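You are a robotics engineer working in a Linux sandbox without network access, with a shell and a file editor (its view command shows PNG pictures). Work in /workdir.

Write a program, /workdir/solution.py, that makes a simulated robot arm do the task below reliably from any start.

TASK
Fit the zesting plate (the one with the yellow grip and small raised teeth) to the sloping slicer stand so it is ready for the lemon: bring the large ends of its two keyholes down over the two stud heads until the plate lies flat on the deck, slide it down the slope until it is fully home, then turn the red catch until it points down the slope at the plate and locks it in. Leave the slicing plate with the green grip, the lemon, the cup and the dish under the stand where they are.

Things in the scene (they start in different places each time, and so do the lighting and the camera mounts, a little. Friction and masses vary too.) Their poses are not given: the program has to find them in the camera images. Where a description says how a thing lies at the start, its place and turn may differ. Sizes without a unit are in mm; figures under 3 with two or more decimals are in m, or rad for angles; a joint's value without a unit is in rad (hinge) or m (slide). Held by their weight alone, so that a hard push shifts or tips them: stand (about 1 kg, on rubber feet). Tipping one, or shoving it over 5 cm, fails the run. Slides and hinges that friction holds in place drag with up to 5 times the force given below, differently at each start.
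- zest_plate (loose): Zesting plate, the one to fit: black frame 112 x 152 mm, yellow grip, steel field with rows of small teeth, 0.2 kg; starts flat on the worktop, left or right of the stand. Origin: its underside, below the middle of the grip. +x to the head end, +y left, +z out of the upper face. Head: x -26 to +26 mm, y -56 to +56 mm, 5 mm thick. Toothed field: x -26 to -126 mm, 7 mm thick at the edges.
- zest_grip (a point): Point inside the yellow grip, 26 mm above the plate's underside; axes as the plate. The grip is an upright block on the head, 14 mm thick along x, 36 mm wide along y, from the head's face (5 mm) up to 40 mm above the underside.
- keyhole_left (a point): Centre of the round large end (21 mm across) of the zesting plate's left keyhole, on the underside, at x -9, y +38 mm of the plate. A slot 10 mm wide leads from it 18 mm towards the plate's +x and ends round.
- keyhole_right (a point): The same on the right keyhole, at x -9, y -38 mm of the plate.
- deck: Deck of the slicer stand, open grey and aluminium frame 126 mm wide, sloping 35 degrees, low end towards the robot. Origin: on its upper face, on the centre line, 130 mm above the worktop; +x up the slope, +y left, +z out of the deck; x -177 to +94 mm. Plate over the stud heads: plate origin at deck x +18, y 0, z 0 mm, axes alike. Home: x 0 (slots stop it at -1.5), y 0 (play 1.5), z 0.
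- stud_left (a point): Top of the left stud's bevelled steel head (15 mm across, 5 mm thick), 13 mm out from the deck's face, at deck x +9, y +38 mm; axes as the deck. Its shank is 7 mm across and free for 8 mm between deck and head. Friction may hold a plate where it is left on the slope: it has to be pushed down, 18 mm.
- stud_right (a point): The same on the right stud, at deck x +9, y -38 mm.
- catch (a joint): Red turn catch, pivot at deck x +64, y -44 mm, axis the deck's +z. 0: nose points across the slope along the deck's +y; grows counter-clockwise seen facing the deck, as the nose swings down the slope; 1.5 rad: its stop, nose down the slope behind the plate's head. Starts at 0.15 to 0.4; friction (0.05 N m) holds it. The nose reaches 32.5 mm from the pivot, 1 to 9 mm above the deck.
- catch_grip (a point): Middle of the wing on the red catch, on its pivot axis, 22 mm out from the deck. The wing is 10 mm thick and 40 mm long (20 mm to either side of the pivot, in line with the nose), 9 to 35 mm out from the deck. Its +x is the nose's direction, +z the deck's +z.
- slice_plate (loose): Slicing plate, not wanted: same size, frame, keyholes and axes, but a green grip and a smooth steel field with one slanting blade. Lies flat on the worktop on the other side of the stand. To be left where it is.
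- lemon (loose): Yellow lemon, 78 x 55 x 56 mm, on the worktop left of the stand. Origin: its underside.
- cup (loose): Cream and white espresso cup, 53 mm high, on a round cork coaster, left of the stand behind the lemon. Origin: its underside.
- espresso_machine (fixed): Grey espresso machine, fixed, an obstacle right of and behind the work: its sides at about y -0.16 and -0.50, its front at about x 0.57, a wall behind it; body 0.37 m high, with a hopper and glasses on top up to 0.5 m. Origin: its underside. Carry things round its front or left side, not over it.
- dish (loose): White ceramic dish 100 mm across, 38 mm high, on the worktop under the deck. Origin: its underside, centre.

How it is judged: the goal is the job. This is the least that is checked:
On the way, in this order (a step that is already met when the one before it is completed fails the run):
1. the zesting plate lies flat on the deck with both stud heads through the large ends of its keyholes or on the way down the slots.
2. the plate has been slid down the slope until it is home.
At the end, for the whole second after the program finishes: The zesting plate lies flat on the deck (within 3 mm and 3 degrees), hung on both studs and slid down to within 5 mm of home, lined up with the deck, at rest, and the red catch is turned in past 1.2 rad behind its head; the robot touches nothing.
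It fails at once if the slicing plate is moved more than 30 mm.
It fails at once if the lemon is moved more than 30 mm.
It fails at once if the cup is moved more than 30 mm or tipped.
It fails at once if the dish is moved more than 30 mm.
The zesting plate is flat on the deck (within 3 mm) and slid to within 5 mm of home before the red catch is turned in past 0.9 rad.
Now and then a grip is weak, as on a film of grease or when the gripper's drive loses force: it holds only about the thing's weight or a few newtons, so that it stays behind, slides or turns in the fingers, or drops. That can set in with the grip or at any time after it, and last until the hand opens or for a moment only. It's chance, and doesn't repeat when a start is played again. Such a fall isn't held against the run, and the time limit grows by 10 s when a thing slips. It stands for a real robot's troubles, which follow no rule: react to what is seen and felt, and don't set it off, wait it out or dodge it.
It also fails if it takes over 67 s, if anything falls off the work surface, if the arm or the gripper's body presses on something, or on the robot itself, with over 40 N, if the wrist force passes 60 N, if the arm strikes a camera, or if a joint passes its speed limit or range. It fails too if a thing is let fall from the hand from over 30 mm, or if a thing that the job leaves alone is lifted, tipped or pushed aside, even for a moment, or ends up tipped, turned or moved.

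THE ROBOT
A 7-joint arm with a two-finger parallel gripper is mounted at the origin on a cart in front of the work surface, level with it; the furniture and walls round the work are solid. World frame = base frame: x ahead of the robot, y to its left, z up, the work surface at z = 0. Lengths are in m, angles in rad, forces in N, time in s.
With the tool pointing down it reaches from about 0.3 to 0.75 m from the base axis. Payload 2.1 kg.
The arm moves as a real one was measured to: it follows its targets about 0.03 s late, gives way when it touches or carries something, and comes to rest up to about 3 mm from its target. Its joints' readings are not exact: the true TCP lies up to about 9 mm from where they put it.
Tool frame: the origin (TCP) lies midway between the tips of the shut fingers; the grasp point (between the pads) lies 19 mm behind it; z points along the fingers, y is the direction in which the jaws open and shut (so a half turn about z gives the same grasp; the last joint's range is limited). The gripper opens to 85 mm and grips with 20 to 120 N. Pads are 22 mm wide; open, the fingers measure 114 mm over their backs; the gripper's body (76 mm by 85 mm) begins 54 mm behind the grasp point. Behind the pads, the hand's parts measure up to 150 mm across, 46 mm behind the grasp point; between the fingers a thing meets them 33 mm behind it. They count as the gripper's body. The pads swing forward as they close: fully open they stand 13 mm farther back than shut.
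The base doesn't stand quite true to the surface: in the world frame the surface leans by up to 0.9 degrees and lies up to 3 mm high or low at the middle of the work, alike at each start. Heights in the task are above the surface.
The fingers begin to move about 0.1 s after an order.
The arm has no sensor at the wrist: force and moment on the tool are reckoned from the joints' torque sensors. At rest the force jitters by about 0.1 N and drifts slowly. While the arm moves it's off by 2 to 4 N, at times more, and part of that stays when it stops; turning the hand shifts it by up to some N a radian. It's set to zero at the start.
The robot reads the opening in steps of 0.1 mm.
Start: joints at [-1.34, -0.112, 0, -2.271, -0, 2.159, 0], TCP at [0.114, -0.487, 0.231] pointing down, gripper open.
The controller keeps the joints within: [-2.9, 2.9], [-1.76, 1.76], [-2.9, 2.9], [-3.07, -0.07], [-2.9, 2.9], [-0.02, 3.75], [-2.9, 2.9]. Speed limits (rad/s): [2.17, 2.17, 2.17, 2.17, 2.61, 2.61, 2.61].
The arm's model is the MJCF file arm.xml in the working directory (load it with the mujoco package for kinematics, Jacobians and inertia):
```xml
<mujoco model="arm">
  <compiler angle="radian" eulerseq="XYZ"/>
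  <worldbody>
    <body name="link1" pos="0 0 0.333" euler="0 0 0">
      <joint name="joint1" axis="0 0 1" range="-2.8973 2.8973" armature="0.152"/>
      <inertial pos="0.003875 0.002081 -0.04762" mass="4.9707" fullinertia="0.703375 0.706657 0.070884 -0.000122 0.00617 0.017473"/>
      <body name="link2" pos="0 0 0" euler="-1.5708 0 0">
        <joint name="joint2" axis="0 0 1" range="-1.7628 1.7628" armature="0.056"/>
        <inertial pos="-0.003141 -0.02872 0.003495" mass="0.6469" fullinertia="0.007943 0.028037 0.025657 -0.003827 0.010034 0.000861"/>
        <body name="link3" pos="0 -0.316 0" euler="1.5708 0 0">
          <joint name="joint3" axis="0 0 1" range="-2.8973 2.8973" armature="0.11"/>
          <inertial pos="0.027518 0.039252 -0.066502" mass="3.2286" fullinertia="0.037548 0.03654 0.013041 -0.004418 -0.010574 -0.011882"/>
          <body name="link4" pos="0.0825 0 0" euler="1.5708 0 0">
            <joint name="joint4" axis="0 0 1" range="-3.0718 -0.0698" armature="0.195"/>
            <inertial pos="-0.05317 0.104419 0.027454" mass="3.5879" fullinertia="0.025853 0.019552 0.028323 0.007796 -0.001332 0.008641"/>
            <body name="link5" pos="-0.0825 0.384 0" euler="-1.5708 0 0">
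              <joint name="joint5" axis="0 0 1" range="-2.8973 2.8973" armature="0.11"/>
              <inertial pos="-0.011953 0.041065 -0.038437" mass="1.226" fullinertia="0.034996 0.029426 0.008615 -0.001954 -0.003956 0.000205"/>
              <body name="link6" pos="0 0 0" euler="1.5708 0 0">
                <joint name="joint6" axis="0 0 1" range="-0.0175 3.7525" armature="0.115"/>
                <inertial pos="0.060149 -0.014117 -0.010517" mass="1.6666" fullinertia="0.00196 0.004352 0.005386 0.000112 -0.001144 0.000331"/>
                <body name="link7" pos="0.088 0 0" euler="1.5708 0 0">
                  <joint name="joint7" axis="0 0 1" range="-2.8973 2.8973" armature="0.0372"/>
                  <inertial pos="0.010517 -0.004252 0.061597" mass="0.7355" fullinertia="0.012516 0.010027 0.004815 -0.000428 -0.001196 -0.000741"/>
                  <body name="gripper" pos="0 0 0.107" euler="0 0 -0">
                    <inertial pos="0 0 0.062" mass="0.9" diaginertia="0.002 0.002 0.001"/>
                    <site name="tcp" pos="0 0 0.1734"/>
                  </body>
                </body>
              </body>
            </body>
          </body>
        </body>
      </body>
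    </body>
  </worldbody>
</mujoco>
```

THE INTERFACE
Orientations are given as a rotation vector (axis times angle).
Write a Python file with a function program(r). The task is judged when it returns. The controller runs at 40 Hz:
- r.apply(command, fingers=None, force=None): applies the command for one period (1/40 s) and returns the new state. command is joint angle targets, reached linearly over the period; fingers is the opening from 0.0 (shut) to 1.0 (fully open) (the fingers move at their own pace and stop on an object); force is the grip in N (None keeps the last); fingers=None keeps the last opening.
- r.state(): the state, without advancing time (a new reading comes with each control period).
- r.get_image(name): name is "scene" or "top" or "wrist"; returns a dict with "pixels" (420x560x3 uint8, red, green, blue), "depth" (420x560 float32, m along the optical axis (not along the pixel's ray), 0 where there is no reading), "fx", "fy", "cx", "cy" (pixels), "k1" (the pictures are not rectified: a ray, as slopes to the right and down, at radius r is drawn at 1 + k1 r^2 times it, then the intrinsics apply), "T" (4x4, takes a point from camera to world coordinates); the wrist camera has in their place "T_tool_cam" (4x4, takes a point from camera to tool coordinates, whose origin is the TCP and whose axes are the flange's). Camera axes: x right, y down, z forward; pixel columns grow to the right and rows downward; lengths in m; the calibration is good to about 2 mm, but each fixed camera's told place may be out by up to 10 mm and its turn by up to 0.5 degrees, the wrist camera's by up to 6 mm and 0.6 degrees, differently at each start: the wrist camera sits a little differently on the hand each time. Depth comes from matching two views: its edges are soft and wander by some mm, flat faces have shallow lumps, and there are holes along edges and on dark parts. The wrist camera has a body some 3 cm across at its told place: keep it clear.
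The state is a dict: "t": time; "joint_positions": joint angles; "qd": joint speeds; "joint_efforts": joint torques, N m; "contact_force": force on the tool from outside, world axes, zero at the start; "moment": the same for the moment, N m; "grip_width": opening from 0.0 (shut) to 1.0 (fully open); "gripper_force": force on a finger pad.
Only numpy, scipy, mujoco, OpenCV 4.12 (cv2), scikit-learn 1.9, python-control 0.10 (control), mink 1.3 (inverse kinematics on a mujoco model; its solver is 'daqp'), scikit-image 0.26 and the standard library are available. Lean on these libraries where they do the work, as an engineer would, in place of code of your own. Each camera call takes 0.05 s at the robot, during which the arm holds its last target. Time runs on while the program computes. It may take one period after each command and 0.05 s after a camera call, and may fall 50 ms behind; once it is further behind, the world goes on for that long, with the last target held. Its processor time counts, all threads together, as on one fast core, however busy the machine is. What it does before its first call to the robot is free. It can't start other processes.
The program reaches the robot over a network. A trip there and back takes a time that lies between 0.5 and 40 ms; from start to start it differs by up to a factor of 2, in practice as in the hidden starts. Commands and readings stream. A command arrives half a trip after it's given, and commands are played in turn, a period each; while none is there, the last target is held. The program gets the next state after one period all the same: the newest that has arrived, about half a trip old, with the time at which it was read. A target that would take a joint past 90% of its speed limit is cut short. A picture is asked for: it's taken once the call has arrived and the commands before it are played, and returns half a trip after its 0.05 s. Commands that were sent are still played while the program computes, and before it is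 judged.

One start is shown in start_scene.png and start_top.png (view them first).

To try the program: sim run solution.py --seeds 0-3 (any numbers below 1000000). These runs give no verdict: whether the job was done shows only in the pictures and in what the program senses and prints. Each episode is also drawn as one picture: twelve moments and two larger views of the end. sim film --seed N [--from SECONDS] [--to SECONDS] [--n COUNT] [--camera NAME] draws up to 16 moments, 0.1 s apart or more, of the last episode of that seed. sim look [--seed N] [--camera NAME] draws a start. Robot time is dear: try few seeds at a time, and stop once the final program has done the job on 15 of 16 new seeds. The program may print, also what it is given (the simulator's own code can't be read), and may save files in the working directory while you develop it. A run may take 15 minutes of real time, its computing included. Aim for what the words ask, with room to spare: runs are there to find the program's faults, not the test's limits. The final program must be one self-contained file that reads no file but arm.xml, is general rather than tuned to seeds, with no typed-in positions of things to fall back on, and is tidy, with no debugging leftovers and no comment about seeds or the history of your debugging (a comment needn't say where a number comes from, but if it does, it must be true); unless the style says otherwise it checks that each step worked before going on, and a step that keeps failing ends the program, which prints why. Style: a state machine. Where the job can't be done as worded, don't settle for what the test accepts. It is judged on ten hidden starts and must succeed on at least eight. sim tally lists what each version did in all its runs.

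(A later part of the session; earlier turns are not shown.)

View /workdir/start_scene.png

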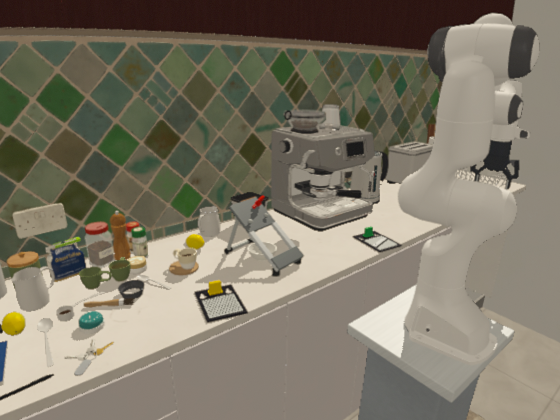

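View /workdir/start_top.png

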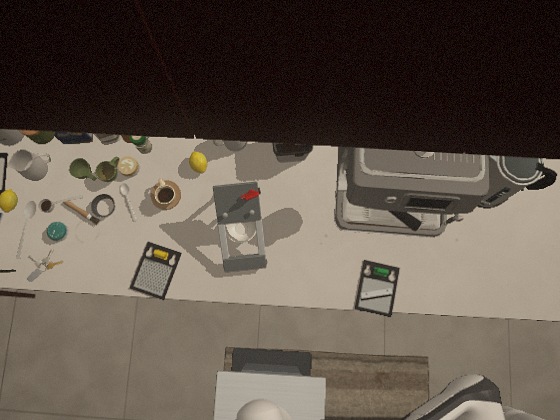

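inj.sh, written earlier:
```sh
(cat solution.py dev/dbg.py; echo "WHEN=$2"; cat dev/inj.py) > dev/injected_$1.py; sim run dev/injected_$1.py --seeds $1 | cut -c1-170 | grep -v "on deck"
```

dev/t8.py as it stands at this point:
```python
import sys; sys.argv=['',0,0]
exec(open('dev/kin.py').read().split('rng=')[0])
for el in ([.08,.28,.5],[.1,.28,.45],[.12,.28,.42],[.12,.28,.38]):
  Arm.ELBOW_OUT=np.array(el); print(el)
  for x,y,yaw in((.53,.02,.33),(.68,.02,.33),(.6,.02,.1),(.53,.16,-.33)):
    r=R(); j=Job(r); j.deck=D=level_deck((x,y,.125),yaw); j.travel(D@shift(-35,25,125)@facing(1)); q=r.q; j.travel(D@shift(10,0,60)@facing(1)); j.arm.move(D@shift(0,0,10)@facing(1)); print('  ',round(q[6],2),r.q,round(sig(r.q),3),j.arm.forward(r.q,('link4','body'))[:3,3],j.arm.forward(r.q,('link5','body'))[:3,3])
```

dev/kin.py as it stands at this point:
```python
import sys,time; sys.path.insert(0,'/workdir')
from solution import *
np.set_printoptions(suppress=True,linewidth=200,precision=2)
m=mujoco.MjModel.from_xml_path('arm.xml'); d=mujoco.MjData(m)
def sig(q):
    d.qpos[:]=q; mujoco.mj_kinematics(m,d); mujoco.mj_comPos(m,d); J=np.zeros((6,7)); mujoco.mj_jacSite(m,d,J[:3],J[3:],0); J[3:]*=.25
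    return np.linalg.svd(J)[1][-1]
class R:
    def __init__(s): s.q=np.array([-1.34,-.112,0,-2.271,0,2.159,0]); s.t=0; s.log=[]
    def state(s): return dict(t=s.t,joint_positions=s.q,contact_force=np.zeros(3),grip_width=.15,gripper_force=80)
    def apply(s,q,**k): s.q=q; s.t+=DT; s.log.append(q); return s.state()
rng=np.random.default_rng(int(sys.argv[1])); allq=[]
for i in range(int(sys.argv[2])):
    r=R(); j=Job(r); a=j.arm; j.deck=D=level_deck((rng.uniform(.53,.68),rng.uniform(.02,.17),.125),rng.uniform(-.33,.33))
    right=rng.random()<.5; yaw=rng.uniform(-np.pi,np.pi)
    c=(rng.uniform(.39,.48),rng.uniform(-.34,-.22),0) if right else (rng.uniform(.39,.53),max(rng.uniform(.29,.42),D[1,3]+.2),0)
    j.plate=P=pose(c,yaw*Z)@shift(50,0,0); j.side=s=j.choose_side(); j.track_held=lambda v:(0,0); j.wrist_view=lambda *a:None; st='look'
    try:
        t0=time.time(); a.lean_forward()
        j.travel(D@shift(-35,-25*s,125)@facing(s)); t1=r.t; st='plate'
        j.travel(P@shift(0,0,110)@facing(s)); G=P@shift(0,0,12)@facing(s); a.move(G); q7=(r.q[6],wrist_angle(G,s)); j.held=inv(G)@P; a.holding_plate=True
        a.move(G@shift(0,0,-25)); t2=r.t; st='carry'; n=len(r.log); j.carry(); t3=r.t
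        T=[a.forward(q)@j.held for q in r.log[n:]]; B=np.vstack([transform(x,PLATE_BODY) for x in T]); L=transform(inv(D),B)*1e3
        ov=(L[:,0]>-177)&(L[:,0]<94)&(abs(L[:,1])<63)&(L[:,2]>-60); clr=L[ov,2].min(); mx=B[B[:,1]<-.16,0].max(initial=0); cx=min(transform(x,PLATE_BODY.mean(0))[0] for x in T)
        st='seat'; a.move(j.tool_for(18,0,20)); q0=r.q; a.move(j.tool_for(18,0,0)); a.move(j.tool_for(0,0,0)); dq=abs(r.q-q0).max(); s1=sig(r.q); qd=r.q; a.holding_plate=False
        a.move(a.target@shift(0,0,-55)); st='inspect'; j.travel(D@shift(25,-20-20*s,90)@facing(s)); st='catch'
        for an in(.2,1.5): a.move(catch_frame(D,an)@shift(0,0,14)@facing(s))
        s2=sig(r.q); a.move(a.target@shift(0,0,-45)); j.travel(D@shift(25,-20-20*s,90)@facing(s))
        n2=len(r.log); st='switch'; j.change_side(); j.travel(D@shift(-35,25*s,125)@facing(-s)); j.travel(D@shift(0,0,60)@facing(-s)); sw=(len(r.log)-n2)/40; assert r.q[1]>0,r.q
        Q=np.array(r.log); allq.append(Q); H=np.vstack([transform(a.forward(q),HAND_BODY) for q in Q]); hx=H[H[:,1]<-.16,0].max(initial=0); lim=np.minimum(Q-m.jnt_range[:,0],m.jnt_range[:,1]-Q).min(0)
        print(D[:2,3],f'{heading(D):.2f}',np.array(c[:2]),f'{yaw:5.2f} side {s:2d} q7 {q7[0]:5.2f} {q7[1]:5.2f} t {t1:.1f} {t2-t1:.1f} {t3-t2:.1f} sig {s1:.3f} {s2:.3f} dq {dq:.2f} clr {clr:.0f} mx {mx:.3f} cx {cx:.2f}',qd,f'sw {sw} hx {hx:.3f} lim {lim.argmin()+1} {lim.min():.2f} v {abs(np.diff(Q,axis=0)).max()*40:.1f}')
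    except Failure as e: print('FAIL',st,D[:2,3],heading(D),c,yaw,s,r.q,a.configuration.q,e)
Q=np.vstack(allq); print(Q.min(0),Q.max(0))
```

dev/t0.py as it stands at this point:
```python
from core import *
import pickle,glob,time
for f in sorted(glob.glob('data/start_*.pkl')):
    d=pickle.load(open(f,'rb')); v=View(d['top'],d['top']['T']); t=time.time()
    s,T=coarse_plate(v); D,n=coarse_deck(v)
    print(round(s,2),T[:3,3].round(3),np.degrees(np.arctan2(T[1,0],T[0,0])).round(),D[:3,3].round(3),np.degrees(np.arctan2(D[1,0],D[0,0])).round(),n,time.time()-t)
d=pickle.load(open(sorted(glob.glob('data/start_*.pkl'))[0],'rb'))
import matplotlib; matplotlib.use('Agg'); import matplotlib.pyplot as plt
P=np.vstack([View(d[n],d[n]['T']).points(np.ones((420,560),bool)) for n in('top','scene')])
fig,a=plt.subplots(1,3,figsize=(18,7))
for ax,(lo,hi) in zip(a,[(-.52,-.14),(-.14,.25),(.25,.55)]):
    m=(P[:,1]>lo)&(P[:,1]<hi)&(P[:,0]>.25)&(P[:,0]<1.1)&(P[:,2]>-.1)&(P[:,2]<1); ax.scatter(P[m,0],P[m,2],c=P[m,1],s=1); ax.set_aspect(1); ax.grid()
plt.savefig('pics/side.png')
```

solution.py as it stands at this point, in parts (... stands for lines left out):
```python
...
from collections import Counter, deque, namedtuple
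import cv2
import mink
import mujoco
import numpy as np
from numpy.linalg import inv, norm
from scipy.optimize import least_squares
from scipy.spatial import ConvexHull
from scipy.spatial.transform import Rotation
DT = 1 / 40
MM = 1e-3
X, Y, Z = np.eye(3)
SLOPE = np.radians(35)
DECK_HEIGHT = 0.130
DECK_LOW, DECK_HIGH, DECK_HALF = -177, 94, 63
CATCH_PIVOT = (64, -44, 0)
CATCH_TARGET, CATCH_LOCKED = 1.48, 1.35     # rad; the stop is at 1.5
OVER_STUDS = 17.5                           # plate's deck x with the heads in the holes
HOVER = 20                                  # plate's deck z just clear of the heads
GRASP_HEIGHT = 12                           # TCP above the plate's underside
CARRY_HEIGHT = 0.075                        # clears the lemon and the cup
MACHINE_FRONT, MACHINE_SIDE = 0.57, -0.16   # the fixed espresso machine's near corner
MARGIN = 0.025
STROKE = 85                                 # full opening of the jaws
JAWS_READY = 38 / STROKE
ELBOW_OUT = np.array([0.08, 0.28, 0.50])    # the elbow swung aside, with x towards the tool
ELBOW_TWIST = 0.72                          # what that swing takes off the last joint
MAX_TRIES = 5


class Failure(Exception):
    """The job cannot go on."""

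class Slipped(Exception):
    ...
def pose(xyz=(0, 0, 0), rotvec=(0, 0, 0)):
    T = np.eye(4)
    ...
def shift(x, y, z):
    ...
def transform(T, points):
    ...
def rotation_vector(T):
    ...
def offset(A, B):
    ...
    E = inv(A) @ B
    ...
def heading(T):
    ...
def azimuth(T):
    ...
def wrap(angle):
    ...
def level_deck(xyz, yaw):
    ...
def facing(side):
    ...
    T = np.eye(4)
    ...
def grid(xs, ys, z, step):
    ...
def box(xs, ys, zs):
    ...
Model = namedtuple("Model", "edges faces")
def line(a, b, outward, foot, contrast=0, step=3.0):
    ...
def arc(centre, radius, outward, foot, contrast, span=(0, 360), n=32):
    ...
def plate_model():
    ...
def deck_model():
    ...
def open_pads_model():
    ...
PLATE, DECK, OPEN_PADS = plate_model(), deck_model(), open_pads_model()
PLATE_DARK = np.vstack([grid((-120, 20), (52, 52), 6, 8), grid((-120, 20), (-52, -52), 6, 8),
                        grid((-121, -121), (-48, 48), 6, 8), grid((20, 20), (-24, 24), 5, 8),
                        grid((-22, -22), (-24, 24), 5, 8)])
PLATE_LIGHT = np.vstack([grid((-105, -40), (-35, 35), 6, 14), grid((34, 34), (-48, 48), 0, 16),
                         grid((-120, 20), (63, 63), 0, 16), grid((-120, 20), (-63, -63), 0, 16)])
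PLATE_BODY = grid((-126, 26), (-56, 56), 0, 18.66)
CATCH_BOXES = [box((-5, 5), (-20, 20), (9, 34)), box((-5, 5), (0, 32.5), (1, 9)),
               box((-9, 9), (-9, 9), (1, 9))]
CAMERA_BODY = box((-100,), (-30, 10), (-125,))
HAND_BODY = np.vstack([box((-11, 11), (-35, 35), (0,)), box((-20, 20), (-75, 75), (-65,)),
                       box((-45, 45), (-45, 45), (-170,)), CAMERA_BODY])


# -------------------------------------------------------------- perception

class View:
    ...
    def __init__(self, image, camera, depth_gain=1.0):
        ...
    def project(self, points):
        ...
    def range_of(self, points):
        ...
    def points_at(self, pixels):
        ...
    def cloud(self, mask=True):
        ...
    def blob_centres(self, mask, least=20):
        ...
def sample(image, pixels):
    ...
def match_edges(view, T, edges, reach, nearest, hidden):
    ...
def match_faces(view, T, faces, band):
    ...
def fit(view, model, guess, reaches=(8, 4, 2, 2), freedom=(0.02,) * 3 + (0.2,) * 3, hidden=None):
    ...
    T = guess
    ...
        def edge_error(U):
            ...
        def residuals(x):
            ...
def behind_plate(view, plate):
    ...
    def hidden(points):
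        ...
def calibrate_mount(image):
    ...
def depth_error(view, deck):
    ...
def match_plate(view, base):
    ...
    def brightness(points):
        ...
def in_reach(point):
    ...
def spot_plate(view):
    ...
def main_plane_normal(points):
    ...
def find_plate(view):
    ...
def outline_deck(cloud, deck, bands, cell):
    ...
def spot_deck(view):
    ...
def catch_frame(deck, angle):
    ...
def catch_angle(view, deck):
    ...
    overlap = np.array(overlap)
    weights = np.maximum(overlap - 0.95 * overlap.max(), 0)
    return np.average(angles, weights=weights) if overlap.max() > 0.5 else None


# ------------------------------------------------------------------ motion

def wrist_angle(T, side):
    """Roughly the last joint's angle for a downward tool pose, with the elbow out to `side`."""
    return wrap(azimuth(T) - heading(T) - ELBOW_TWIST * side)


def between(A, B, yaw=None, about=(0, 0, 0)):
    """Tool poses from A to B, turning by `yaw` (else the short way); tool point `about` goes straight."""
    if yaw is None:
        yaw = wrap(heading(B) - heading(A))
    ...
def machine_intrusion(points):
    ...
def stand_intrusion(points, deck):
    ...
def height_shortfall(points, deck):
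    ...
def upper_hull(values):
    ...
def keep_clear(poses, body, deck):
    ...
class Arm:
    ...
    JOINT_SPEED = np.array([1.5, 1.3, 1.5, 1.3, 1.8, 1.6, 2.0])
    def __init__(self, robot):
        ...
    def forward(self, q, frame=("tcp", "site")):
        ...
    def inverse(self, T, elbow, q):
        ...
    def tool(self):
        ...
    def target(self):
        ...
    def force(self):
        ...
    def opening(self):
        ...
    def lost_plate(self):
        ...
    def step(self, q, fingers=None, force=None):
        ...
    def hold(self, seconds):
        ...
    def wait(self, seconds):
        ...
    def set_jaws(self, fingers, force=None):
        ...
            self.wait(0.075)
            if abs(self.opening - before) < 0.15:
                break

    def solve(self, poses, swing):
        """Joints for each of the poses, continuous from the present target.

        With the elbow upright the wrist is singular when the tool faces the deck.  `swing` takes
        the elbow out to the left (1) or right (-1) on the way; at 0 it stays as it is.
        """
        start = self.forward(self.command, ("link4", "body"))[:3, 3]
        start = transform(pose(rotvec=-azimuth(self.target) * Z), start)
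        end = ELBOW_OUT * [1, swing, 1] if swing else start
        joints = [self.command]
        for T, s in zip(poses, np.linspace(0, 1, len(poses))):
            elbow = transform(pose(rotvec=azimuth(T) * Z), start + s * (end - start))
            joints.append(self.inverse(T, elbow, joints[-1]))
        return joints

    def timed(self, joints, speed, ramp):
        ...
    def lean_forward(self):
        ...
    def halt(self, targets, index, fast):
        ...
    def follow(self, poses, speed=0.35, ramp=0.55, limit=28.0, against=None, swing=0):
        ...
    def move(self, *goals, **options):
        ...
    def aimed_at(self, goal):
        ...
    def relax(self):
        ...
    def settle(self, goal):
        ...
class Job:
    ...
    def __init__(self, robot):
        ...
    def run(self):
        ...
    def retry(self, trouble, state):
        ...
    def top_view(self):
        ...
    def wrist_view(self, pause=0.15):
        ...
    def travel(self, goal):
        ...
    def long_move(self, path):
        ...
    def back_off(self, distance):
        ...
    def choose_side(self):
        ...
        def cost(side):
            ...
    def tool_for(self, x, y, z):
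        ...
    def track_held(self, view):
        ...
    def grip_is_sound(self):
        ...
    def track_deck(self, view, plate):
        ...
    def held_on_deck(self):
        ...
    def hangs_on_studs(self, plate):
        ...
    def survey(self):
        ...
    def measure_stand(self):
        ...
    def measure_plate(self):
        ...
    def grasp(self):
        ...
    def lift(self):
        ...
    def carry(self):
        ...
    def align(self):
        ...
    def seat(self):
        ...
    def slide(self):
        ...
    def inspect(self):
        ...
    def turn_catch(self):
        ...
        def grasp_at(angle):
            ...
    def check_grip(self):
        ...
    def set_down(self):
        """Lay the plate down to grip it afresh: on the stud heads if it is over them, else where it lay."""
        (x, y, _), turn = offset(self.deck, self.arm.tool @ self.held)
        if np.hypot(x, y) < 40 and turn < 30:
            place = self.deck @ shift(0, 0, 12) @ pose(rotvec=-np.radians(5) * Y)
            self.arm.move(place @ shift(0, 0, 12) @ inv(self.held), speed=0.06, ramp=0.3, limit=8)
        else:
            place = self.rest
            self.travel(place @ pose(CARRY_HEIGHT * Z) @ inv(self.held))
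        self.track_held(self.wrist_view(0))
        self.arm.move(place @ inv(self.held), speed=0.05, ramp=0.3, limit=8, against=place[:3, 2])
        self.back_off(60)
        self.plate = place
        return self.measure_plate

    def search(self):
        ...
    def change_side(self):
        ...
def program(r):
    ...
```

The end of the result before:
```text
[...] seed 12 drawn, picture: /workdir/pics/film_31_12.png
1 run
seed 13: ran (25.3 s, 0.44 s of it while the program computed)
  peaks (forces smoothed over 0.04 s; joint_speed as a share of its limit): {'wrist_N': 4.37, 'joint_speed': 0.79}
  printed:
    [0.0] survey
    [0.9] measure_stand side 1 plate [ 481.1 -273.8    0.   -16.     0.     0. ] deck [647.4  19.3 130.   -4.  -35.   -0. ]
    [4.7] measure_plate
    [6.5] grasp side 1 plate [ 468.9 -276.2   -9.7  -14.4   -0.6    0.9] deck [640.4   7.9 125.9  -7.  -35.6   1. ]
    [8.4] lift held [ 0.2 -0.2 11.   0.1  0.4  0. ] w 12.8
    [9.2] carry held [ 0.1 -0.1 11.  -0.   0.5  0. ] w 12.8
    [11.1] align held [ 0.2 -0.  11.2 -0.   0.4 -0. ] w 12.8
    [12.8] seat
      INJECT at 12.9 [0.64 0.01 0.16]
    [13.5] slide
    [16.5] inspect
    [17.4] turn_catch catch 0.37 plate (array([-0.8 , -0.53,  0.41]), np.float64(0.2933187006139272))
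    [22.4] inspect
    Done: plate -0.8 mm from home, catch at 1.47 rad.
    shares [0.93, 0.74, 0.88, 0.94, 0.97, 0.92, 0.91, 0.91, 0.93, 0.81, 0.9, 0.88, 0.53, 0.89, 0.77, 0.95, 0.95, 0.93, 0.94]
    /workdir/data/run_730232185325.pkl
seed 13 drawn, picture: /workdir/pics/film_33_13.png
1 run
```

```bash
cd /workdir; python - <<'E'
s=open('solution.py').read()
def rep(a,b):
    global s
    assert a in s,a
    s=s.replace(a,b)
rep('''on the stud heads if it is over them, else where it lay."""
        (x, y, _), turn = offset(self.deck, self.arm.tool @ self.held)
        if np.hypot(x, y) < 40 and turn < 30:
            place''','''on the deck if it is over it, else where it lay."""
        (x, y, z), turn = offset(self.deck, self.arm.tool @ self.held)
        over_deck = np.hypot(x, y) < 40 and turn < 30
        if over_deck and z < HOVER - 3:     # it may be on the studs: a sideways move would drag the stand
            place = self.deck @ shift(x, y, 0)
        elif over_deck:
            place''')
open('solution.py','w').write(s)
E
sh dev/inj.sh 11 "('align',0.2,5)" > /tmp/i0 & sh dev/inj.sh 14 "('align',0.0,4)" >/tmp/i1 & wait; cat /tmp/i[0-1]; sed -n '/^class Job/,$p' solution.py; awk 'length>110' solution.py; python -m pyflakes solution.py
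```

```text
seed 11: ran (27.81 s, 0.48 s of it while the program computed)
  peaks (forces smoothed over 0.04 s; joint_speed as a share of its limit): {'wrist_N': 5.65, 'joint_speed': 0.8}
  printed:
    [0.0] survey
    [0.9] measure_stand side 1 plate [ 452.6 -345.6    0.     4.     0.     0. ] deck [553.4  -3.8 130.  -12.5 -35.    0. ]
    [4.6] measure_plate
    [6.5] grasp side 1 plate [ 461.5 -344.2  -10.2    5.6   -1.     0.5] deck [568.5  -6.6 126.9 -13.6 -35.9   0.5]
    [8.6] lift held [ 0.  -0.5 11.4 -0.2  0.4  0. ] w 12.6
    [9.3] carry held [-0.  -0.5 11.5 -0.2  0.5  0. ] w 12.6
    [11.3] align held [ 0.  -0.4 11.4 -0.2  0.5  0.1] w 12.6
      INJECT at 11.525 [ 0.54 -0.    0.18]
    12.3 s: the plate slipped over the deck; going to set_down
    [12.3] set_down held [ 0.1 -0.5 33.7 -0.   0.9  0.9] w 11.0
    [13.9] measure_plate
    [14.8] grasp side 1 plate [567.9  -7.  125.5 -13.5 -36.   -0.1] deck [568.8  -6.7 126.  -13.4 -35.9   0.4]
    [16.7] slide
    [18.9] inspect
    [19.9] turn_catch catch 0.37 plate (array([-0.84, -0.35,  0.09]), np.float64(0.09564975799284905))
    [24.9] inspect
    Done: plate -0.8 mm from home, catch at 1.47 rad.
    shares [0.96, 0.81, 0.82, 0.83, 0.97, 0.76, 0.73, 0.75, 0.57, 0.94, 0.72, 0.92, 0.95, 0.92, 0.77, 0.99, 0.88, 0.98, 0.9]
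    /workdir/data/run_801315165919.pkl
seed 11 drawn, picture: /workdir/pics/film_34_11.png
1 run
seed 14: ran (31.12 s, 0.45 s of it while the program computed)
  peaks (forces smoothed over 0.04 s; joint_speed as a share of its limit): {'wrist_N': 11.88, 'joint_speed': 0.78}
  printed:
    [0.0] survey
    [0.9] measure_stand side -1 plate [ 470.9 -430.4    0.  -112.     0.     0. ] deck [540.9 148.1 130.    9.3 -35.   -0. ]
    [5.2] measure_plate
    [7.8] grasp side -1 plate [ 477.1 -433.    -7.7 -110.5    0.7    0.5] deck [547.9 146.4 130.6  10.7 -36.1   0.3]
    [9.7] lift held [ 0.1 -0.3 11.6  0.2  0.   0.1] w 12.6
    [10.5] carry held [ 0.  -0.3 11.7  0.1  0.2  0.2] w 12.6
    [14.4] align held [ 0.2 -0.4 11.4  0.1  0.3  0.1] w 12.6
      INJECT at 14.475 [0.52 0.14 0.18]
    15.2 s: the plate slipped over the deck; going to set_down
    [15.2] set_down held [ 0.3 -0.4 31.8  0.1 -0.9 -0. ] w 11.2
    [17.1] measure_plate
    [18.0] grasp side -1 plate [547.3 147.7 129.9  10.7 -36.2   0.5] deck [548.1 147.2 130.4  10.6 -36.1   0.4]
    [19.9] slide
    [22.2] inspect
    [23.1] turn_catch catch 0.27 plate (array([-0.88,  0.59,  0.08]), np.float64(0.5067208422026078))
    [28.2] inspect
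    Done: plate -0.9 mm from home, catch at 1.48 rad.
    shares [0.98, 0.82, 0.82, 0.86, 0.97, 0.91, 0.87, 0.87, 0.52, 0.93, 0.75, 0.91, 0.94, 0.86, 0.9, 0.87, 0.85, 0.89, 0.85]
    /workdir/data/run_805164987679.pkl
seed 14 drawn, picture: /workdir/pics/film_35_14.png
1 run
class Job:
    """Each state is a method that acts, checks the outcome and returns the next state."""

    def __init__(self, robot):
        self.robot = robot
        self.arm = Arm(robot)
        self.mount = None           # wrist camera in the tool frame
        self.depth_gain = 1.0       # corrects the scale of its depth
        self.deck = None
        self.plate = None           # where the plate was last seen lying
        self.rest = None            # where it last lay flat on the worktop
        self.held = None            # the plate in the tool frame
        self.side = 1               # the side of the plate that the camera is on
        self.elbow_side = 0         # follows `side` with the next long move
        self.catch = None
        self.trouble = "no reason noted"

    def run(self):
        visits = Counter()
        state = self.survey
        while state is not None:
            visits[state.__name__] += 1
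            if visits[state.__name__] > MAX_TRIES:
                raise Failure(f"{state.__name__} was tried {MAX_TRIES} times; last trouble: {self.trouble}")
            try:
                state = state()
            except Slipped:
                state = self.retry("the grip gave way", self.check_grip)

    def retry(self, trouble, state):
        self.trouble = trouble
        print(f"{self.arm.state['t']:.1f} s: {trouble}; going to {state.__name__}")
        return state

    # Helpers

    def top_view(self):
        image = self.robot.get_image("top")
        return View(image, image["T"])

    def wrist_view(self, pause=0.15):
        self.arm.wait(pause)
        image = self.robot.get_image("wrist")
        self.arm.wait(DT)
        return View(image, self.arm.tool @ self.mount, self.depth_gain)

    def travel(self, goal):
        """Go to a tool pose round the obstacles, with the plate if it is in the hand."""
        body, about = HAND_BODY, np.zeros(3)
        if self.arm.holding_plate:
            plate = transform(self.held, PLATE_BODY)
            body, about = np.vstack([body, plate]), plate.mean(0)
        start = self.arm.target
        yaw = (azimuth(goal) - wrist_angle(goal, self.side) - ELBOW_TWIST * self.side
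               - (azimuth(start) - wrist_angle(start, self.elbow_side) - ELBOW_TWIST * self.elbow_side))
        self.long_move(keep_clear(between(start, goal, yaw, about), body, self.deck))

    def long_move(self, path):
        self.elbow_side = self.side
        if not self.arm.follow(path, swing=self.side):
            self.arm.relax()
            raise Failure("the arm ran into something on its way")

    def back_off(self, distance):
        """Open the jaws and withdraw along the fingers, `distance` mm."""
        self.arm.set_jaws(JAWS_READY)
        self.arm.move(self.arm.target @ shift(0, 0, -distance), speed=0.2, ramp=0.4)

    def choose_side(self):
        """Of the two grasps, the one that suits the wrist's range and keeps the camera clear."""
        def cost(side):
            grasp = self.plate @ shift(0, 0, GRASP_HEIGHT) @ facing(side)
            wrist = wrist_angle(grasp, side)
            turn = abs(wrist - wrist_angle(self.deck @ facing(side), side))
            intrusion = (machine_intrusion(transform(grasp, HAND_BODY))
                         + stand_intrusion(transform(grasp, CAMERA_BODY), self.deck))
            return turn + 2 * (side != self.side) + 50 * max(abs(wrist) - 2.5, 0) + 150 * intrusion
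        return min((1, -1), key=cost)

    def tool_for(self, x, y, z):
        """The tool pose that puts the held plate at a place on the deck."""
        return self.deck @ shift(x, y, z) @ inv(self.held)

    def track_held(self, view):
        """Measure the plate in the hand again; returns its move in mm and degrees, or None if unseen."""
        tool = self.arm.tool
        plate, share = fit(view, PLATE, tool @ self.held, (10, 4, 2, 2))
        if share < 0.6:
            plate = find_plate(view)
        if plate is None:
            return None
        place, turn = offset(self.held, inv(tool) @ plate)
        self.held = inv(tool) @ plate
        return norm(place), turn

    def grip_is_sound(self):
        """Whether the grip is still well between the pads."""
        place, turn = offset(inv(shift(0, 0, GRASP_HEIGHT) @ facing(self.side)), self.held)
        return norm(place) < 14 and turn < 15

    def track_deck(self, view, plate):
        """Measure the deck past the plate, searching wider if the stand has been nudged; False if unseen."""
        hidden = behind_plate(view, plate)
        deck, share = fit(view, DECK, self.deck, (6, 4, 2, 2), (0.003,) * 3 + (1e-4, 1e-4, 0.003), hidden)
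        for x, y in ((0, 0), (12, 0), (-12, 0), (0, 12), (0, -12), (24, 0), (-24, 0)):
            if share > 0.6:
                break
            wide = fit(view, DECK, shift(x, y, 0) @ self.deck, (16, 10, 6, 3, 2),
                       (0.01,) * 3 + (0.003, 1e-4, 0.03), hidden)
            deck, share = max((deck, share), wide, key=lambda result: result[1])
        if share > 0.45:
            self.deck = deck
        return share > 0.45

    def held_on_deck(self):
        """The held plate's place and turn on the deck as the wrist camera sees them; None if unseen."""
        view = self.wrist_view(0.1)
        if self.track_held(view) is None or not self.track_deck(view, self.arm.tool @ self.held):
            return None
        return offset(self.deck, self.arm.tool @ self.held)

    def hangs_on_studs(self, plate):
        (x, y, z), turn = offset(self.deck, plate)
        return -5 < x < 23 and abs(y) < 4.5 and z < 3 and turn < 5

    # States

    def survey(self):
        """Calibrate the wrist camera and find the plate and the stand from above."""
        self.mount = calibrate_mount(self.robot.get_image("wrist"))
        view = self.top_view()
        self.deck, self.plate = spot_deck(view), spot_plate(view)
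        if self.deck is None or self.plate is None:
            return self.retry("the stand or the zesting plate is not in the top picture", self.survey)
        self.rest, self.side = self.plate, self.choose_side()
        self.arm.lean_forward()
        return self.measure_stand

    def measure_stand(self):
        """Look at the whole deck with the hand turned as it will be when it brings the plate."""
        self.travel(self.deck @ shift(-35, -25 * self.side, 125) @ facing(self.side))
        view = self.wrist_view()
        deck, share = outline_deck(view.cloud(), self.deck, (0.03, 0.012, 0.008), 3 * MM), 0
        if deck is not None:
            deck, share = fit(view, DECK, deck)
        if share > 0.3:
            gain = depth_error(view, deck)
            self.depth_gain *= gain
            view.depth *= gain
            deck, share = fit(view, DECK, deck, (4, 2, 2))
        if share < 0.5:
            return self.retry("the deck does not match its model", self.measure_stand)
        self.deck = deck
        return self.measure_plate

    def measure_plate(self):
        """Look at the plate from straight above its grip."""
        self.arm.step(self.arm.command, JAWS_READY)
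        self.travel(self.plate @ shift(0, 0, 110) @ facing(self.side))
        view = self.wrist_view()
        plate = find_plate(view)
        if plate is None:
            return self.retry("the plate is not under the hand", self.search)
        self.plate = plate
        if plate[2, 2] > np.cos(np.radians(4)):
            self.rest = plate
        else:
            self.track_deck(view, plate)    # it leans on the stand, and may have moved it
        return self.grasp

    def grasp(self):
        """Close the jaws on the flat sides of the yellow grip."""
        goal = self.plate @ shift(0, 0, GRASP_HEIGHT) @ facing(self.side)
        self.arm.move(goal @ shift(0, 0, -42), speed=0.2, ramp=0.35)
        if not self.arm.move(goal, speed=0.09, ramp=0.3, limit=12, against=-goal[:3, 2]):
            self.back_off(50)
            return self.retry("the fingers met something above the grip", self.measure_plate)
        self.arm.set_jaws(0.0, 80)
        if not 11 < self.arm.opening < 18:
            self.back_off(50)
            return self.retry("the jaws did not close on the grip", self.measure_plate)
        self.arm.holding_plate = True
        self.held = inv(self.arm.tool) @ self.plate
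        self.track_held(self.wrist_view(0))
        return self.slide if self.hangs_on_studs(self.plate) else self.lift

    def lift(self):
        """Raise the plate a little and see that it came along."""
        up = self.plate[:3, 2]
        free = self.arm.move(pose(25 * MM * up) @ self.arm.target, speed=0.1, ramp=0.35, limit=12, against=-up)
        moved = self.track_held(self.wrist_view(0.1))
        if free and moved is not None and moved[0] < 3 and moved[1] < 3:
            return self.carry
        self.arm.move(self.plate @ inv(self.held), speed=0.06, ramp=0.3, limit=12, against=up)
        self.back_off(60)
        return self.retry("the plate did not come up with the hand", self.measure_plate)

    def carry(self):
        """Turn the plate low over the worktop, then bring it over the studs."""
        goal = self.tool_for(OVER_STUDS - 10, 0, 48)
        plate = self.arm.target @ self.held
        if abs(wrap(heading(plate) - heading(self.deck))) > 0.6:
            middle = PLATE_BODY.mean(0)
            x, y, _ = transform(plate, middle)
            turned = pose((x, y, CARRY_HEIGHT), heading(self.deck) * Z) @ pose(-middle) @ inv(self.held)
            body = transform(turned, np.vstack([HAND_BODY, transform(self.held, PLATE_BODY)]))
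            self.travel(pose((-machine_intrusion(body), 0, height_shortfall(body, self.deck))) @ turned)
        self.travel(goal)
        if self.track_held(self.wrist_view(0.1)) is None or not self.grip_is_sound():
            return self.retry("the plate slipped on the way", self.set_down)
        return self.align

    def align(self):
        """Hover just above the stud heads and centre the keyholes on them."""
        for _ in range(5):
            goal = self.arm.aimed_at(self.tool_for(OVER_STUDS, 0, HOVER))
            self.arm.move(goal, speed=0.06, ramp=0.4, limit=8)
            seen = self.held_on_deck()
            if not self.grip_is_sound():
                return self.retry("the plate slipped over the deck", self.set_down)
            if seen is None:
                continue
            (x, y, z), turn = seen
            if np.hypot(x - OVER_STUDS, y) < 1.0 and abs(z - HOVER) < 3 and turn < 0.8:
                return self.seat
        return self.retry("the keyholes are not seen to be over the studs", self.set_down)

    def seat(self):
        """Lower the plate over the heads until the deck is felt."""
        above = self.arm.target
        normal = self.deck[:3, 2]
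        height = offset(self.deck, self.arm.tool @ self.held)[0][2]
        self.arm.move(pose(-normal * (height + 4) * MM) @ above, speed=0.025, ramp=0.35,
                      limit=6, against=normal)
        seen = self.held_on_deck()
        if seen is not None and seen[0][2] < 2 and seen[1] < 2.5:
            return self.slide
        self.arm.move(above, speed=0.06, ramp=0.25, limit=12, against=-normal)
        return self.retry("the plate did not come down flat on the deck", self.align)

    def slide(self):
        """Push the plate down the slope until the ends of the slots are felt."""
        self.arm.relax()
        uphill = self.deck[:3, 0]
        distance = offset(self.deck, self.arm.tool @ self.held)[0][0]
        self.arm.move(pose(-uphill * (distance + 7) * MM) @ self.arm.target, speed=0.025, ramp=0.35,
                      limit=8, against=uphill)
        self.arm.relax()
        self.back_off(55)
        return self.inspect

    def inspect(self):
        """Look at the plate and the catch with the hand free, and decide what is left to do."""
        self.travel(self.deck @ shift(25, -20 - 20 * self.side, 90) @ facing(self.side))
        view = self.wrist_view()
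        plate, share = fit(view, PLATE, self.deck, (12, 6, 3, 2))
        if share < 0.6:
            plate = find_plate(view)
        if plate is None:
            return self.retry("the plate is not on the deck", self.search)
        self.plate = plate
        self.catch = catch_angle(view, self.deck) if self.track_deck(view, plate) else None
        if self.catch is None:
            return self.retry("the deck or the catch cannot be made out", self.inspect)
        (x, _, z), turn = offset(self.deck, plate)
        if not (self.hangs_on_studs(plate) and x < 2.5 and z < 2 and turn < 2.7):
            if self.catch > 0.9:
                raise Failure("the catch is turned in but the plate is no longer home")
            return self.retry("the plate is not home", self.measure_plate)
        if self.catch < CATCH_LOCKED:
            return self.turn_catch
        print(f"Done: plate {x:.1f} mm from home, catch at {self.catch:.2f} rad.")
        return None

    def turn_catch(self):
        """Take the catch by its wing and turn it to its stop."""
        def grasp_at(angle):
            return catch_frame(self.deck, angle) @ shift(0, 0, 14) @ facing(self.side)

        goal = grasp_at(self.catch)
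        self.arm.move(goal @ shift(0, 0, -38), speed=0.2, ramp=0.35)
        if not self.arm.move(goal, speed=0.08, ramp=0.3, limit=9, against=-goal[:3, 2]):
            self.back_off(45)
            return self.retry("the fingers met something above the catch", self.inspect)
        self.arm.settle(goal)
        self.arm.set_jaws(0.0, 50)
        if not 7 < self.arm.opening < 15:
            self.back_off(45)
            return self.retry("the jaws did not close on the catch", self.inspect)
        self.arm.move(self.arm.target @ inv(goal) @ grasp_at(CATCH_TARGET), ramp=0.8, limit=20)
        self.arm.wait(0.15)
        self.back_off(45)
        return self.inspect

    def check_grip(self):
        """After a slip, see whether the plate is gone, askew in the fingers or still well held."""
        self.arm.hold(0.2)
        if self.arm.lost_plate:
            return self.retry("the plate has fallen", self.search)
        if self.track_held(self.wrist_view(0)) is None or not self.grip_is_sound():
            return self.retry("the plate is askew in the fingers", self.set_down)
        return self.carry

    def set_down(self):
        """Lay the plate down to grip it afresh: on the deck if it is over it, else where it lay."""
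        (x, y, z), turn = offset(self.deck, self.arm.tool @ self.held)
        over_deck = np.hypot(x, y) < 40 and turn < 30
        if over_deck and z < HOVER - 3:     # it may be on the studs: a sideways move would drag the stand
            place = self.deck @ shift(x, y, 0)
        elif over_deck:
            place = self.deck @ shift(0, 0, 12) @ pose(rotvec=-np.radians(5) * Y)
            self.arm.move(place @ shift(0, 0, 12) @ inv(self.held), speed=0.06, ramp=0.3, limit=8)
        else:
            place = self.rest
            self.travel(place @ pose(CARRY_HEIGHT * Z) @ inv(self.held))
        self.track_held(self.wrist_view(0))
        self.arm.move(place @ inv(self.held), speed=0.05, ramp=0.3, limit=8, against=place[:3, 2])
        self.back_off(60)
        self.plate = place
        return self.measure_plate

    def search(self):
        """Find a plate that is not where it should be: from here, from higher up, then from the top."""
        self.back_off(40)
        plate = find_plate(self.wrist_view(0.3))
        x, y, _ = self.arm.tool[:3, 3]
        for vantage in (pose((min(x, 0.48), y, 0.27)), pose((0.42, self.deck[1, 3], 0.3))):
            if plate is None:
                self.travel(vantage @ facing(self.side))
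                plate = find_plate(self.wrist_view())
        if plate is None:
            plate = spot_plate(self.top_view())
        if plate is None or plate[2, 2] < np.cos(np.radians(55)):
            raise Failure("the zesting plate is not to be seen with its grip up")
        self.plate = plate
        return self.measure_plate if self.choose_side() == self.side else self.change_side

    def change_side(self):
        """Swing the elbow across, with the hand still above the stand, for the other grasp."""
        self.travel(pose((0.57, max(self.deck[1, 3], 0), 0.28), np.pi * X))
        self.side = -self.side
        self.long_move([self.arm.target] * 40)
        return self.measure_stand


def program(r):
    job = Job(r)
    try:
        job.run()
    except Failure as reason:
        print(f"Stopped: {reason}.")
        free = self.arm.move(pose(25 * MM * up) @ self.arm.target, speed=0.1, ramp=0.35, limit=12, against=-up)
```

```bash
cd /workdir; python - <<'E'
s=open('solution.py').read()
s=s.replace('''        free = self.arm.move(pose(25 * MM * up) @ self.arm.target, speed=0.1, ramp=0.35, limit=12, against=-up)
''','''        raised = pose(25 * MM * up) @ self.arm.target
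        free = self.arm.move(raised, speed=0.1, ramp=0.35, limit=12, against=-up)
''')
open('solution.py','w').write(s)
s=open('dev/kin.py').read()
s=s.replace('rng.uniform(.02,.17)','rng.uniform(-.03,.17)').replace('rng.uniform(-.34,-.22)','rng.uniform(-.48,-.22)').replace('rng.uniform(.29,.42)','rng.uniform(.25,.48)')
s=s.replace("class R:",'''def boxd(P): return norm(np.maximum(np.c_[.58-P[:,0],P[:,1]+.165,P[:,2]-.38],0),axis=1)
def clear(Q):
    o=[];h=[]
    for q in Q[::2]:
        d.qpos[:]=q; mujoco.mj_kinematics(m,d); p=d.xpos; R6=d.xmat[6].reshape(3,3); R7=d.xmat[7].reshape(3,3)
        P=np.array([p[4],(p[4]+p[5])/2,p[5],p[5]+.06*R6[:,2],p[5]-.06*R6[:,2],p[7],p[8]]); o.append((boxd(P)-[.07,.07,.06,.055,.055,.055,.05]).min())
        T=np.eye(4); T[:3,:3]=d.site_xmat[0].reshape(3,3); T[:3,3]=d.site_xpos[0]; h.append(boxd(transform(T,CAMERA_BODY)).min())
    return min(o),np.argmin(o)*2/len(Q),min(h)
class R:''').replace("f'sw {sw}","'CLR %.3f %.2f %.3f'%clear(Q[:n2]),f'sw {sw}")
open('dev/kin.py','w').write(s)
E
for i in 1 2 3 4; do OMP_NUM_THREADS=1 python dev/kin.py 1$i 120 > /tmp/k$i.txt & done; wait; cat /tmp/k[1-4].txt > /tmp/k.txt; grep -E "FAIL|Err" /tmp/k.txt; python - <<'E'
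import re
L=[l for l in open('/tmp/k.txt') if 'CLR' in l]; print(len(L))
for k in (0,2):
  L.sort(key=lambda l:float(l.split('CLR')[1].split()[k]))
  for l in L[:12]: print(l[:60],l.split('CLR')[1][:20])
  print()
E
```

```text
480
[0.56 0.11] 0.06 [ 0.48 -0.43] -0.12 side  1 q7  0.44  0.28   -0.033 0.39 0.010 s
[0.67 0.03] 0.28 [ 0.39 -0.36] -2.59 side -1 q7  0.97  0.91   -0.029 0.85 0.039 s
[ 0.66 -0.01] 0.29 [0.41 0.33] -1.34 side -1 q7  1.15  1.08   -0.027 0.85 0.006 s
[0.64 0.03] 0.15 [ 0.47 -0.45]  0.22 side  1 q7  0.08 -0.07   -0.026 0.38 0.054 s
[0.62 0.16] -0.27 [ 0.48 -0.3 ]  0.32 side  1 q7  0.05  0.03  -0.022 0.43 0.060 s
[0.58 0.11] -0.22 [ 0.48 -0.45]  0.67 side  1 q7 -0.38 -0.50  -0.022 0.38 0.062 s
[0.67 0.01] 0.10 [ 0.46 -0.43]  2.66 side -1 q7  1.98  2.00   -0.022 0.85 0.026 s
[0.66 0.02] -0.22 [ 0.46 -0.42] -0.04 side  1 q7  0.33  0.20  -0.022 0.39 0.032 s
[ 0.61 -0.01] 0.12 [ 0.48 -0.32]  0.54 side  1 q7 -0.18 -0.2  -0.021 0.40 0.085 s
[0.55 0.12] -0.20 [ 0.47 -0.47]  0.62 side  1 q7 -0.34 -0.48  -0.020 0.38 0.063 s
[ 0.67 -0.  ] 0.01 [ 0.45 -0.25] -2.46 side -1 q7  1.10  1.0  -0.020 0.85 0.014 s
[0.57 0.02] 0.32 [ 0.47 -0.29] -0.55 side  1 q7  0.88  0.85   -0.020 0.38 0.000 s

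[0.57 0.02] 0.32 [ 0.47 -0.29] -0.55 side  1 q7  0.88  0.85   -0.020 0.38 0.000 s
[0.58 0.1 ] 0.17 [ 0.48 -0.23] -0.39 side  1 q7  0.80  0.80   -0.016 0.42 0.000 s
[ 0.64 -0.02] 0.08 [ 0.48 -0.41] -0.69 side -1 q7 -1.08 -0.8  -0.004 0.84 0.000 s
[ 0.65 -0.03] -0.12 [0.47 0.33] -1.95 side -1 q7  1.71  1.67  0.003 0.84 0.000 sw
[ 0.65 -0.03] -0.17 [0.4  0.27] -2.14 side -1 q7  1.99  1.84  0.009 0.84 0.000 sw
[ 0.65 -0.03] -0.31 [0.4  0.28] -1.72 side -1 q7  1.53  1.40  0.017 0.84 0.000 sw
[ 0.6  -0.03] 0.04 [ 0.41 -0.4 ] -2.68 side -1 q7  0.98  0.9  0.038 0.85 0.000 sw
[ 0.59 -0.01] -0.05 [ 0.4  -0.38] -2.72 side -1 q7  1.07  1.  0.050 0.86 0.004 sw
[ 0.66 -0.01] 0.29 [0.41 0.33] -1.34 side -1 q7  1.15  1.08   -0.027 0.85 0.006 s
[ 0.64 -0.01] -0.12 [0.4 0.4] -1.84 side -1 q7  1.79  1.73 t  0.008 0.85 0.006 sw
[ 0.65 -0.01] -0.09 [0.41 0.45] -1.29 side -1 q7  1.18  1.20  0.001 0.85 0.008 sw
[ 0.61 -0.02] -0.29 [ 0.46 -0.32] -0.72 side -1 q7 -0.83 -0.  0.029 0.39 0.009 sw
```

```bash
cd /workdir; python - <<'E'
s=open('solution.py').read()
def rep(a,b):
    global s
    assert a in s,a
    s=s.replace(a,b)
rep('''ELBOW_OUT = np.array([0.08, 0.28, 0.50])    # the elbow swung aside, with x towards the tool
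''','''ELBOW_UP = np.array([0.10, 0.0, 0.66])      # places for the elbow, with x towards the tool:
ELBOW_OUT = np.array([0.08, 0.28, 0.50])    # upright, and swung aside
''')
rep('''def wrist_angle(T, side):
    """Roughly the last joint's angle for a downward tool pose, with the elbow out to `side`."""
    return wrap(azimuth(T) - heading(T) - ELBOW_TWIST * side)
''','''def elbow_swing(T, side):
    """How far out the elbow is at a tool pose: 1 is fully left, -1 fully right.

    With the elbow upright the wrist is singular when the tool faces the deck.  With it out
    to the left the wrist's housing points forward, so it comes up in front of the machine.
    """
    near = np.interp(T[0, 3], (0.42, 0.49), (0, 1)) * np.interp(-T[1, 3], (0.05, 0.2), (0, 1))
    return side * (1 - near) if side > 0 else side


def elbow_place(T, side):
    swing = elbow_swing(T, side)
    return (ELBOW_UP + abs(swing) * (ELBOW_OUT - ELBOW_UP)) * [1, side, 1]


def wrist_angle(T, side):
    """Roughly the last joint's angle for a downward tool pose."""
    return wrap(azimuth(T) - heading(T) - ELBOW_TWIST * elbow_swing(T, side))


def wound_heading(T, side):
    """The tool's heading, counted in the turn that keeps the last joint within its range."""
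    return azimuth(T) - ELBOW_TWIST * elbow_swing(T, side) - wrist_angle(T, side)
''')
rep('''        yaw = (azimuth(goal) - wrist_angle(goal, self.side) - ELBOW_TWIST * self.side
               - (azimuth(start) - wrist_angle(start, self.elbow_side) - ELBOW_TWIST * self.elbow_side))
''','''        yaw = wound_heading(goal, self.side) - wound_heading(start, self.elbow_side)
''')
rep('''        With the elbow upright the wrist is singular when the tool faces the deck.  `swing` takes
        the elbow out to the left (1) or right (-1) on the way; at 0 it stays as it is.
''','''        `swing` takes the elbow to the left (1) or right (-1) on the way; at 0 it stays as it is.
''')
rep('''        end = ELBOW_OUT * [1, swing, 1] if swing else start
''','')
rep('''            elbow = transform(pose(rotvec=azimuth(T) * Z), start + s * (end - start))
            joints.append(self.inverse(T, elbow, joints[-1]))
''','''            elbow = start
            if swing:
                elbow = elbow_place(T, swing) + (1 - s) * (start - elbow_place(poses[0], swing))
            joints.append(self.inverse(T, transform(pose(rotvec=azimuth(T) * Z), elbow), joints[-1]))
''')
rep('''HAND_BODY = np''','''# Where camera and wrist reach, in the deck's frame, as the catch is turned from the right.
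RIGHT_CATCH_SWEEP = np.array([(64, -155, 140), (140, -125, 140), (110, -190, 290)]) * MM
HAND_BODY = np''')
rep('''        if self.catch < CATCH_LOCKED:
            return self.turn_catch
''','''        if self.catch < CATCH_LOCKED:
            cramped = self.side < 0 and machine_intrusion(transform(self.deck, RIGHT_CATCH_SWEEP)) > 0
            return self.change_side if cramped else self.turn_catch
''')
rep('''        return self.measure_stand


def program''','''        return self.inspect if self.hangs_on_studs(self.plate) else self.measure_stand


def program''')
rep('''    def track_deck(self, view, plate):
        """Measure the deck past the plate, searching wider if the stand has been nudged; False if unseen."""
        hidden = behind_plate(view, plate)
        deck, share = fit(view, DECK, self.deck, (6, 4, 2, 2), (0.003,) * 3 + (1e-4, 1e-4, 0.003), hidden)
''','''    def track_deck(self, view, plate, tilt=1e-4):
        """Measure the deck past the plate, searching wider if the stand has been nudged; False if unseen.

        Its tilt is free by `tilt` rad only: from close up too little of it shows to tell.
        """
        hidden = behind_plate(view, plate)
        deck, share = fit(view, DECK, self.deck, (8, 4, 2, 2), (0.003,) * 3 + (tilt, tilt, 0.003), hidden)
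''')
rep("(0.003, 1e-4, 0.03), hidden)","(max(tilt, 0.003), tilt, 0.03), hidden)")
rep("if self.track_deck(view, plate) else None","if self.track_deck(view, plate, 0.02) else None")
open('solution.py','w').write(s)

s=open('dev/kin.py').read()
rep("p[5]+.06*R6[:,2],p[5]-.06*R6[:,2],p[7],p[8]]); o.append((boxd(P)-[.07,.07,.06,.055,.055,.055,.05])","p[5]-.08*R6[:,2],p[7],p[8]]); o.append((boxd(P)-[.07,.07,.055,.055,.048,.045])")
rep("st='catch'\n","st='catch'\n        if s<0 and machine_intrusion(transform(D,RIGHT_CATCH_SWEEP))>0: j.change_side(); s=1; j.travel(D@shift(25,-40,90)@facing(s))\n")
rep("st='switch'; j.change_side(); j.travel(D@shift(-35,25*s,125)@facing(-s)); j.travel(D@shift(0,0,60)@facing(-s)); sw=(len(r.log)-n2)/40;","sw=r.t;")
open('dev/kin.py','w').write(s)
import sys; sys.path.insert(0,'.')
from solution import *
import pickle,glob
P=np.vstack([View(d[n],d[n]['T']).cloud() for f in glob.glob('data/start_*') for d in [pickle.load(open(f,'rb'))] for n in('scene',)])
for z in np.arange(.04,.42,.04):
    m=(abs(P[:,2]-z)<.02)&(P[:,0]>.5)&(P[:,0]<.75)&(P[:,1]<-.12)&(P[:,1]>-.5); print(round(z,2),np.percentile(P[m,0],3).round(3),np.percentile(P[m,1],95).round(3),m.sum())
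E
for i in 1 2 3 4; do OMP_NUM_THREADS=1 python dev/kin.py 1$i 120 > /tmp/k$i.txt 2>&1 & done; wait; cat /tmp/k[1-4].txt > /tmp/k.txt; grep -E "FAIL|Err|^\[-.*\] \[" /tmp/k.txt | grep -v side; python - <<'E'
L=[l for l in open('/tmp/k.txt') if 'CLR' in l]; print(len(L),max(float(l.split('sw')[1].split()[0]) for l in L), max(abs(float(l.split('q7')[1].split()[0])-float(l.split('q7')[1].split()[1])) for l in L))
for k in (0,2):
  L.sort(key=lambda l:float(l.split('CLR')[1].split()[k]))
  for l in L[:10]: print(l[:60],l.split('CLR')[1][:20])
  print()
E
```

```text
0.04 0.573 -0.161 7799
0.08 0.587 -0.166 5531
0.12 0.588 -0.205 2741
0.16 0.631 -0.205 1611
0.2 0.626 -0.203 1649
0.24 0.592 -0.167 3393
0.28 0.593 -0.157 6320
0.32 0.601 -0.156 6706
0.36 0.614 -0.164 6961
0.4 0.702 -0.199 2184
AssertionError: [-1.23 -1.09  1.32 -2.63  1.67  2.25  0.52]
AssertionError: [-1.87 -0.92  1.51 -2.25  1.66  2.07  0.1 ]
AssertionError: [-1.58 -1.06  1.5  -2.32  1.66  2.28  0.59]
AssertionError: [-1.85 -1.07  1.5  -2.22  1.74  2.01  0.21]
16 19.924999999999937 0.17000000000000004
[0.55 0.15] 0.24 [ 0.4  -0.41]  0.26 side  1 q7  0.02  0.15   0.025 0.42 0.126 sw
[0.57 0.16] -0.21 [ 0.41 -0.31] -0.94 side  1 q7  1.19  1.33  0.029 0.42 0.040 sw
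[0.53 0.15] 0.32 [ 0.4  -0.37]  1.97 side  1 q7 -1.92 -1.82   0.033 0.50 0.135 sw
[0.68 0.14] -0.05 [ 0.4  -0.28] -1.71 side  1 q7  1.77  1.86  0.039 0.49 0.039 sw
[0.65 0.01] 0.30 [ 0.44 -0.22] -0.21 side  1 q7  1.22  1.35   0.040 0.41 0.045 sw
[0.56 0.13] 0.11 [ 0.45 -0.3 ]  0.97 side  1 q7 -0.15  0.00   0.051 0.49 0.093 sw
[ 0.55 -0.02] 0.28 [0.5  0.46]  3.00 side  1 q7 -1.23 -1.34   0.056 0.85 0.135 sw
[0.67 0.15] 0.25 [ 0.45 -0.25]  2.74 side  1 q7 -2.55 -2.42   0.058 0.30 0.112 sw
[0.66 0.14] 0.21 [ 0.48 -0.32] -2.66 side -1 q7  1.15  1.13   0.058 0.31 0.060 sw
[0.59 0.01] 0.19 [0.42 0.28]  1.75 side  1 q7 -0.28 -0.22 t   0.083 0.84 0.142 sw

[0.68 0.14] -0.05 [ 0.4  -0.28] -1.71 side  1 q7  1.77  1.86  0.039 0.49 0.039 sw
[0.57 0.16] -0.21 [ 0.41 -0.31] -0.94 side  1 q7  1.19  1.33  0.029 0.42 0.040 sw
[0.65 0.01] 0.30 [ 0.44 -0.22] -0.21 side  1 q7  1.22  1.35   0.040 0.41 0.045 sw
[0.66 0.14] 0.21 [ 0.48 -0.32] -2.66 side -1 q7  1.15  1.13   0.058 0.31 0.060 sw
[0.59 0.06] -0.02 [0.42 0.4 ] -1.52 side -1 q7  1.38  1.37 t  0.111 0.85 0.077 sw
[0.56 0.13] 0.11 [ 0.45 -0.3 ]  0.97 side  1 q7 -0.15  0.00   0.051 0.49 0.093 sw
[0.67 0.15] 0.25 [ 0.45 -0.25]  2.74 side  1 q7 -2.55 -2.42   0.058 0.30 0.112 sw
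[0.55 0.15] 0.24 [ 0.4  -0.41]  0.26 side  1 q7  0.02  0.15   0.025 0.42 0.126 sw
[0.53 0.15] 0.32 [ 0.4  -0.37]  1.97 side  1 q7 -1.92 -1.82   0.033 0.50 0.135 sw
[ 0.55 -0.02] 0.28 [0.5  0.46]  3.00 side  1 q7 -1.23 -1.34   0.056 0.85 0.135 sw
```

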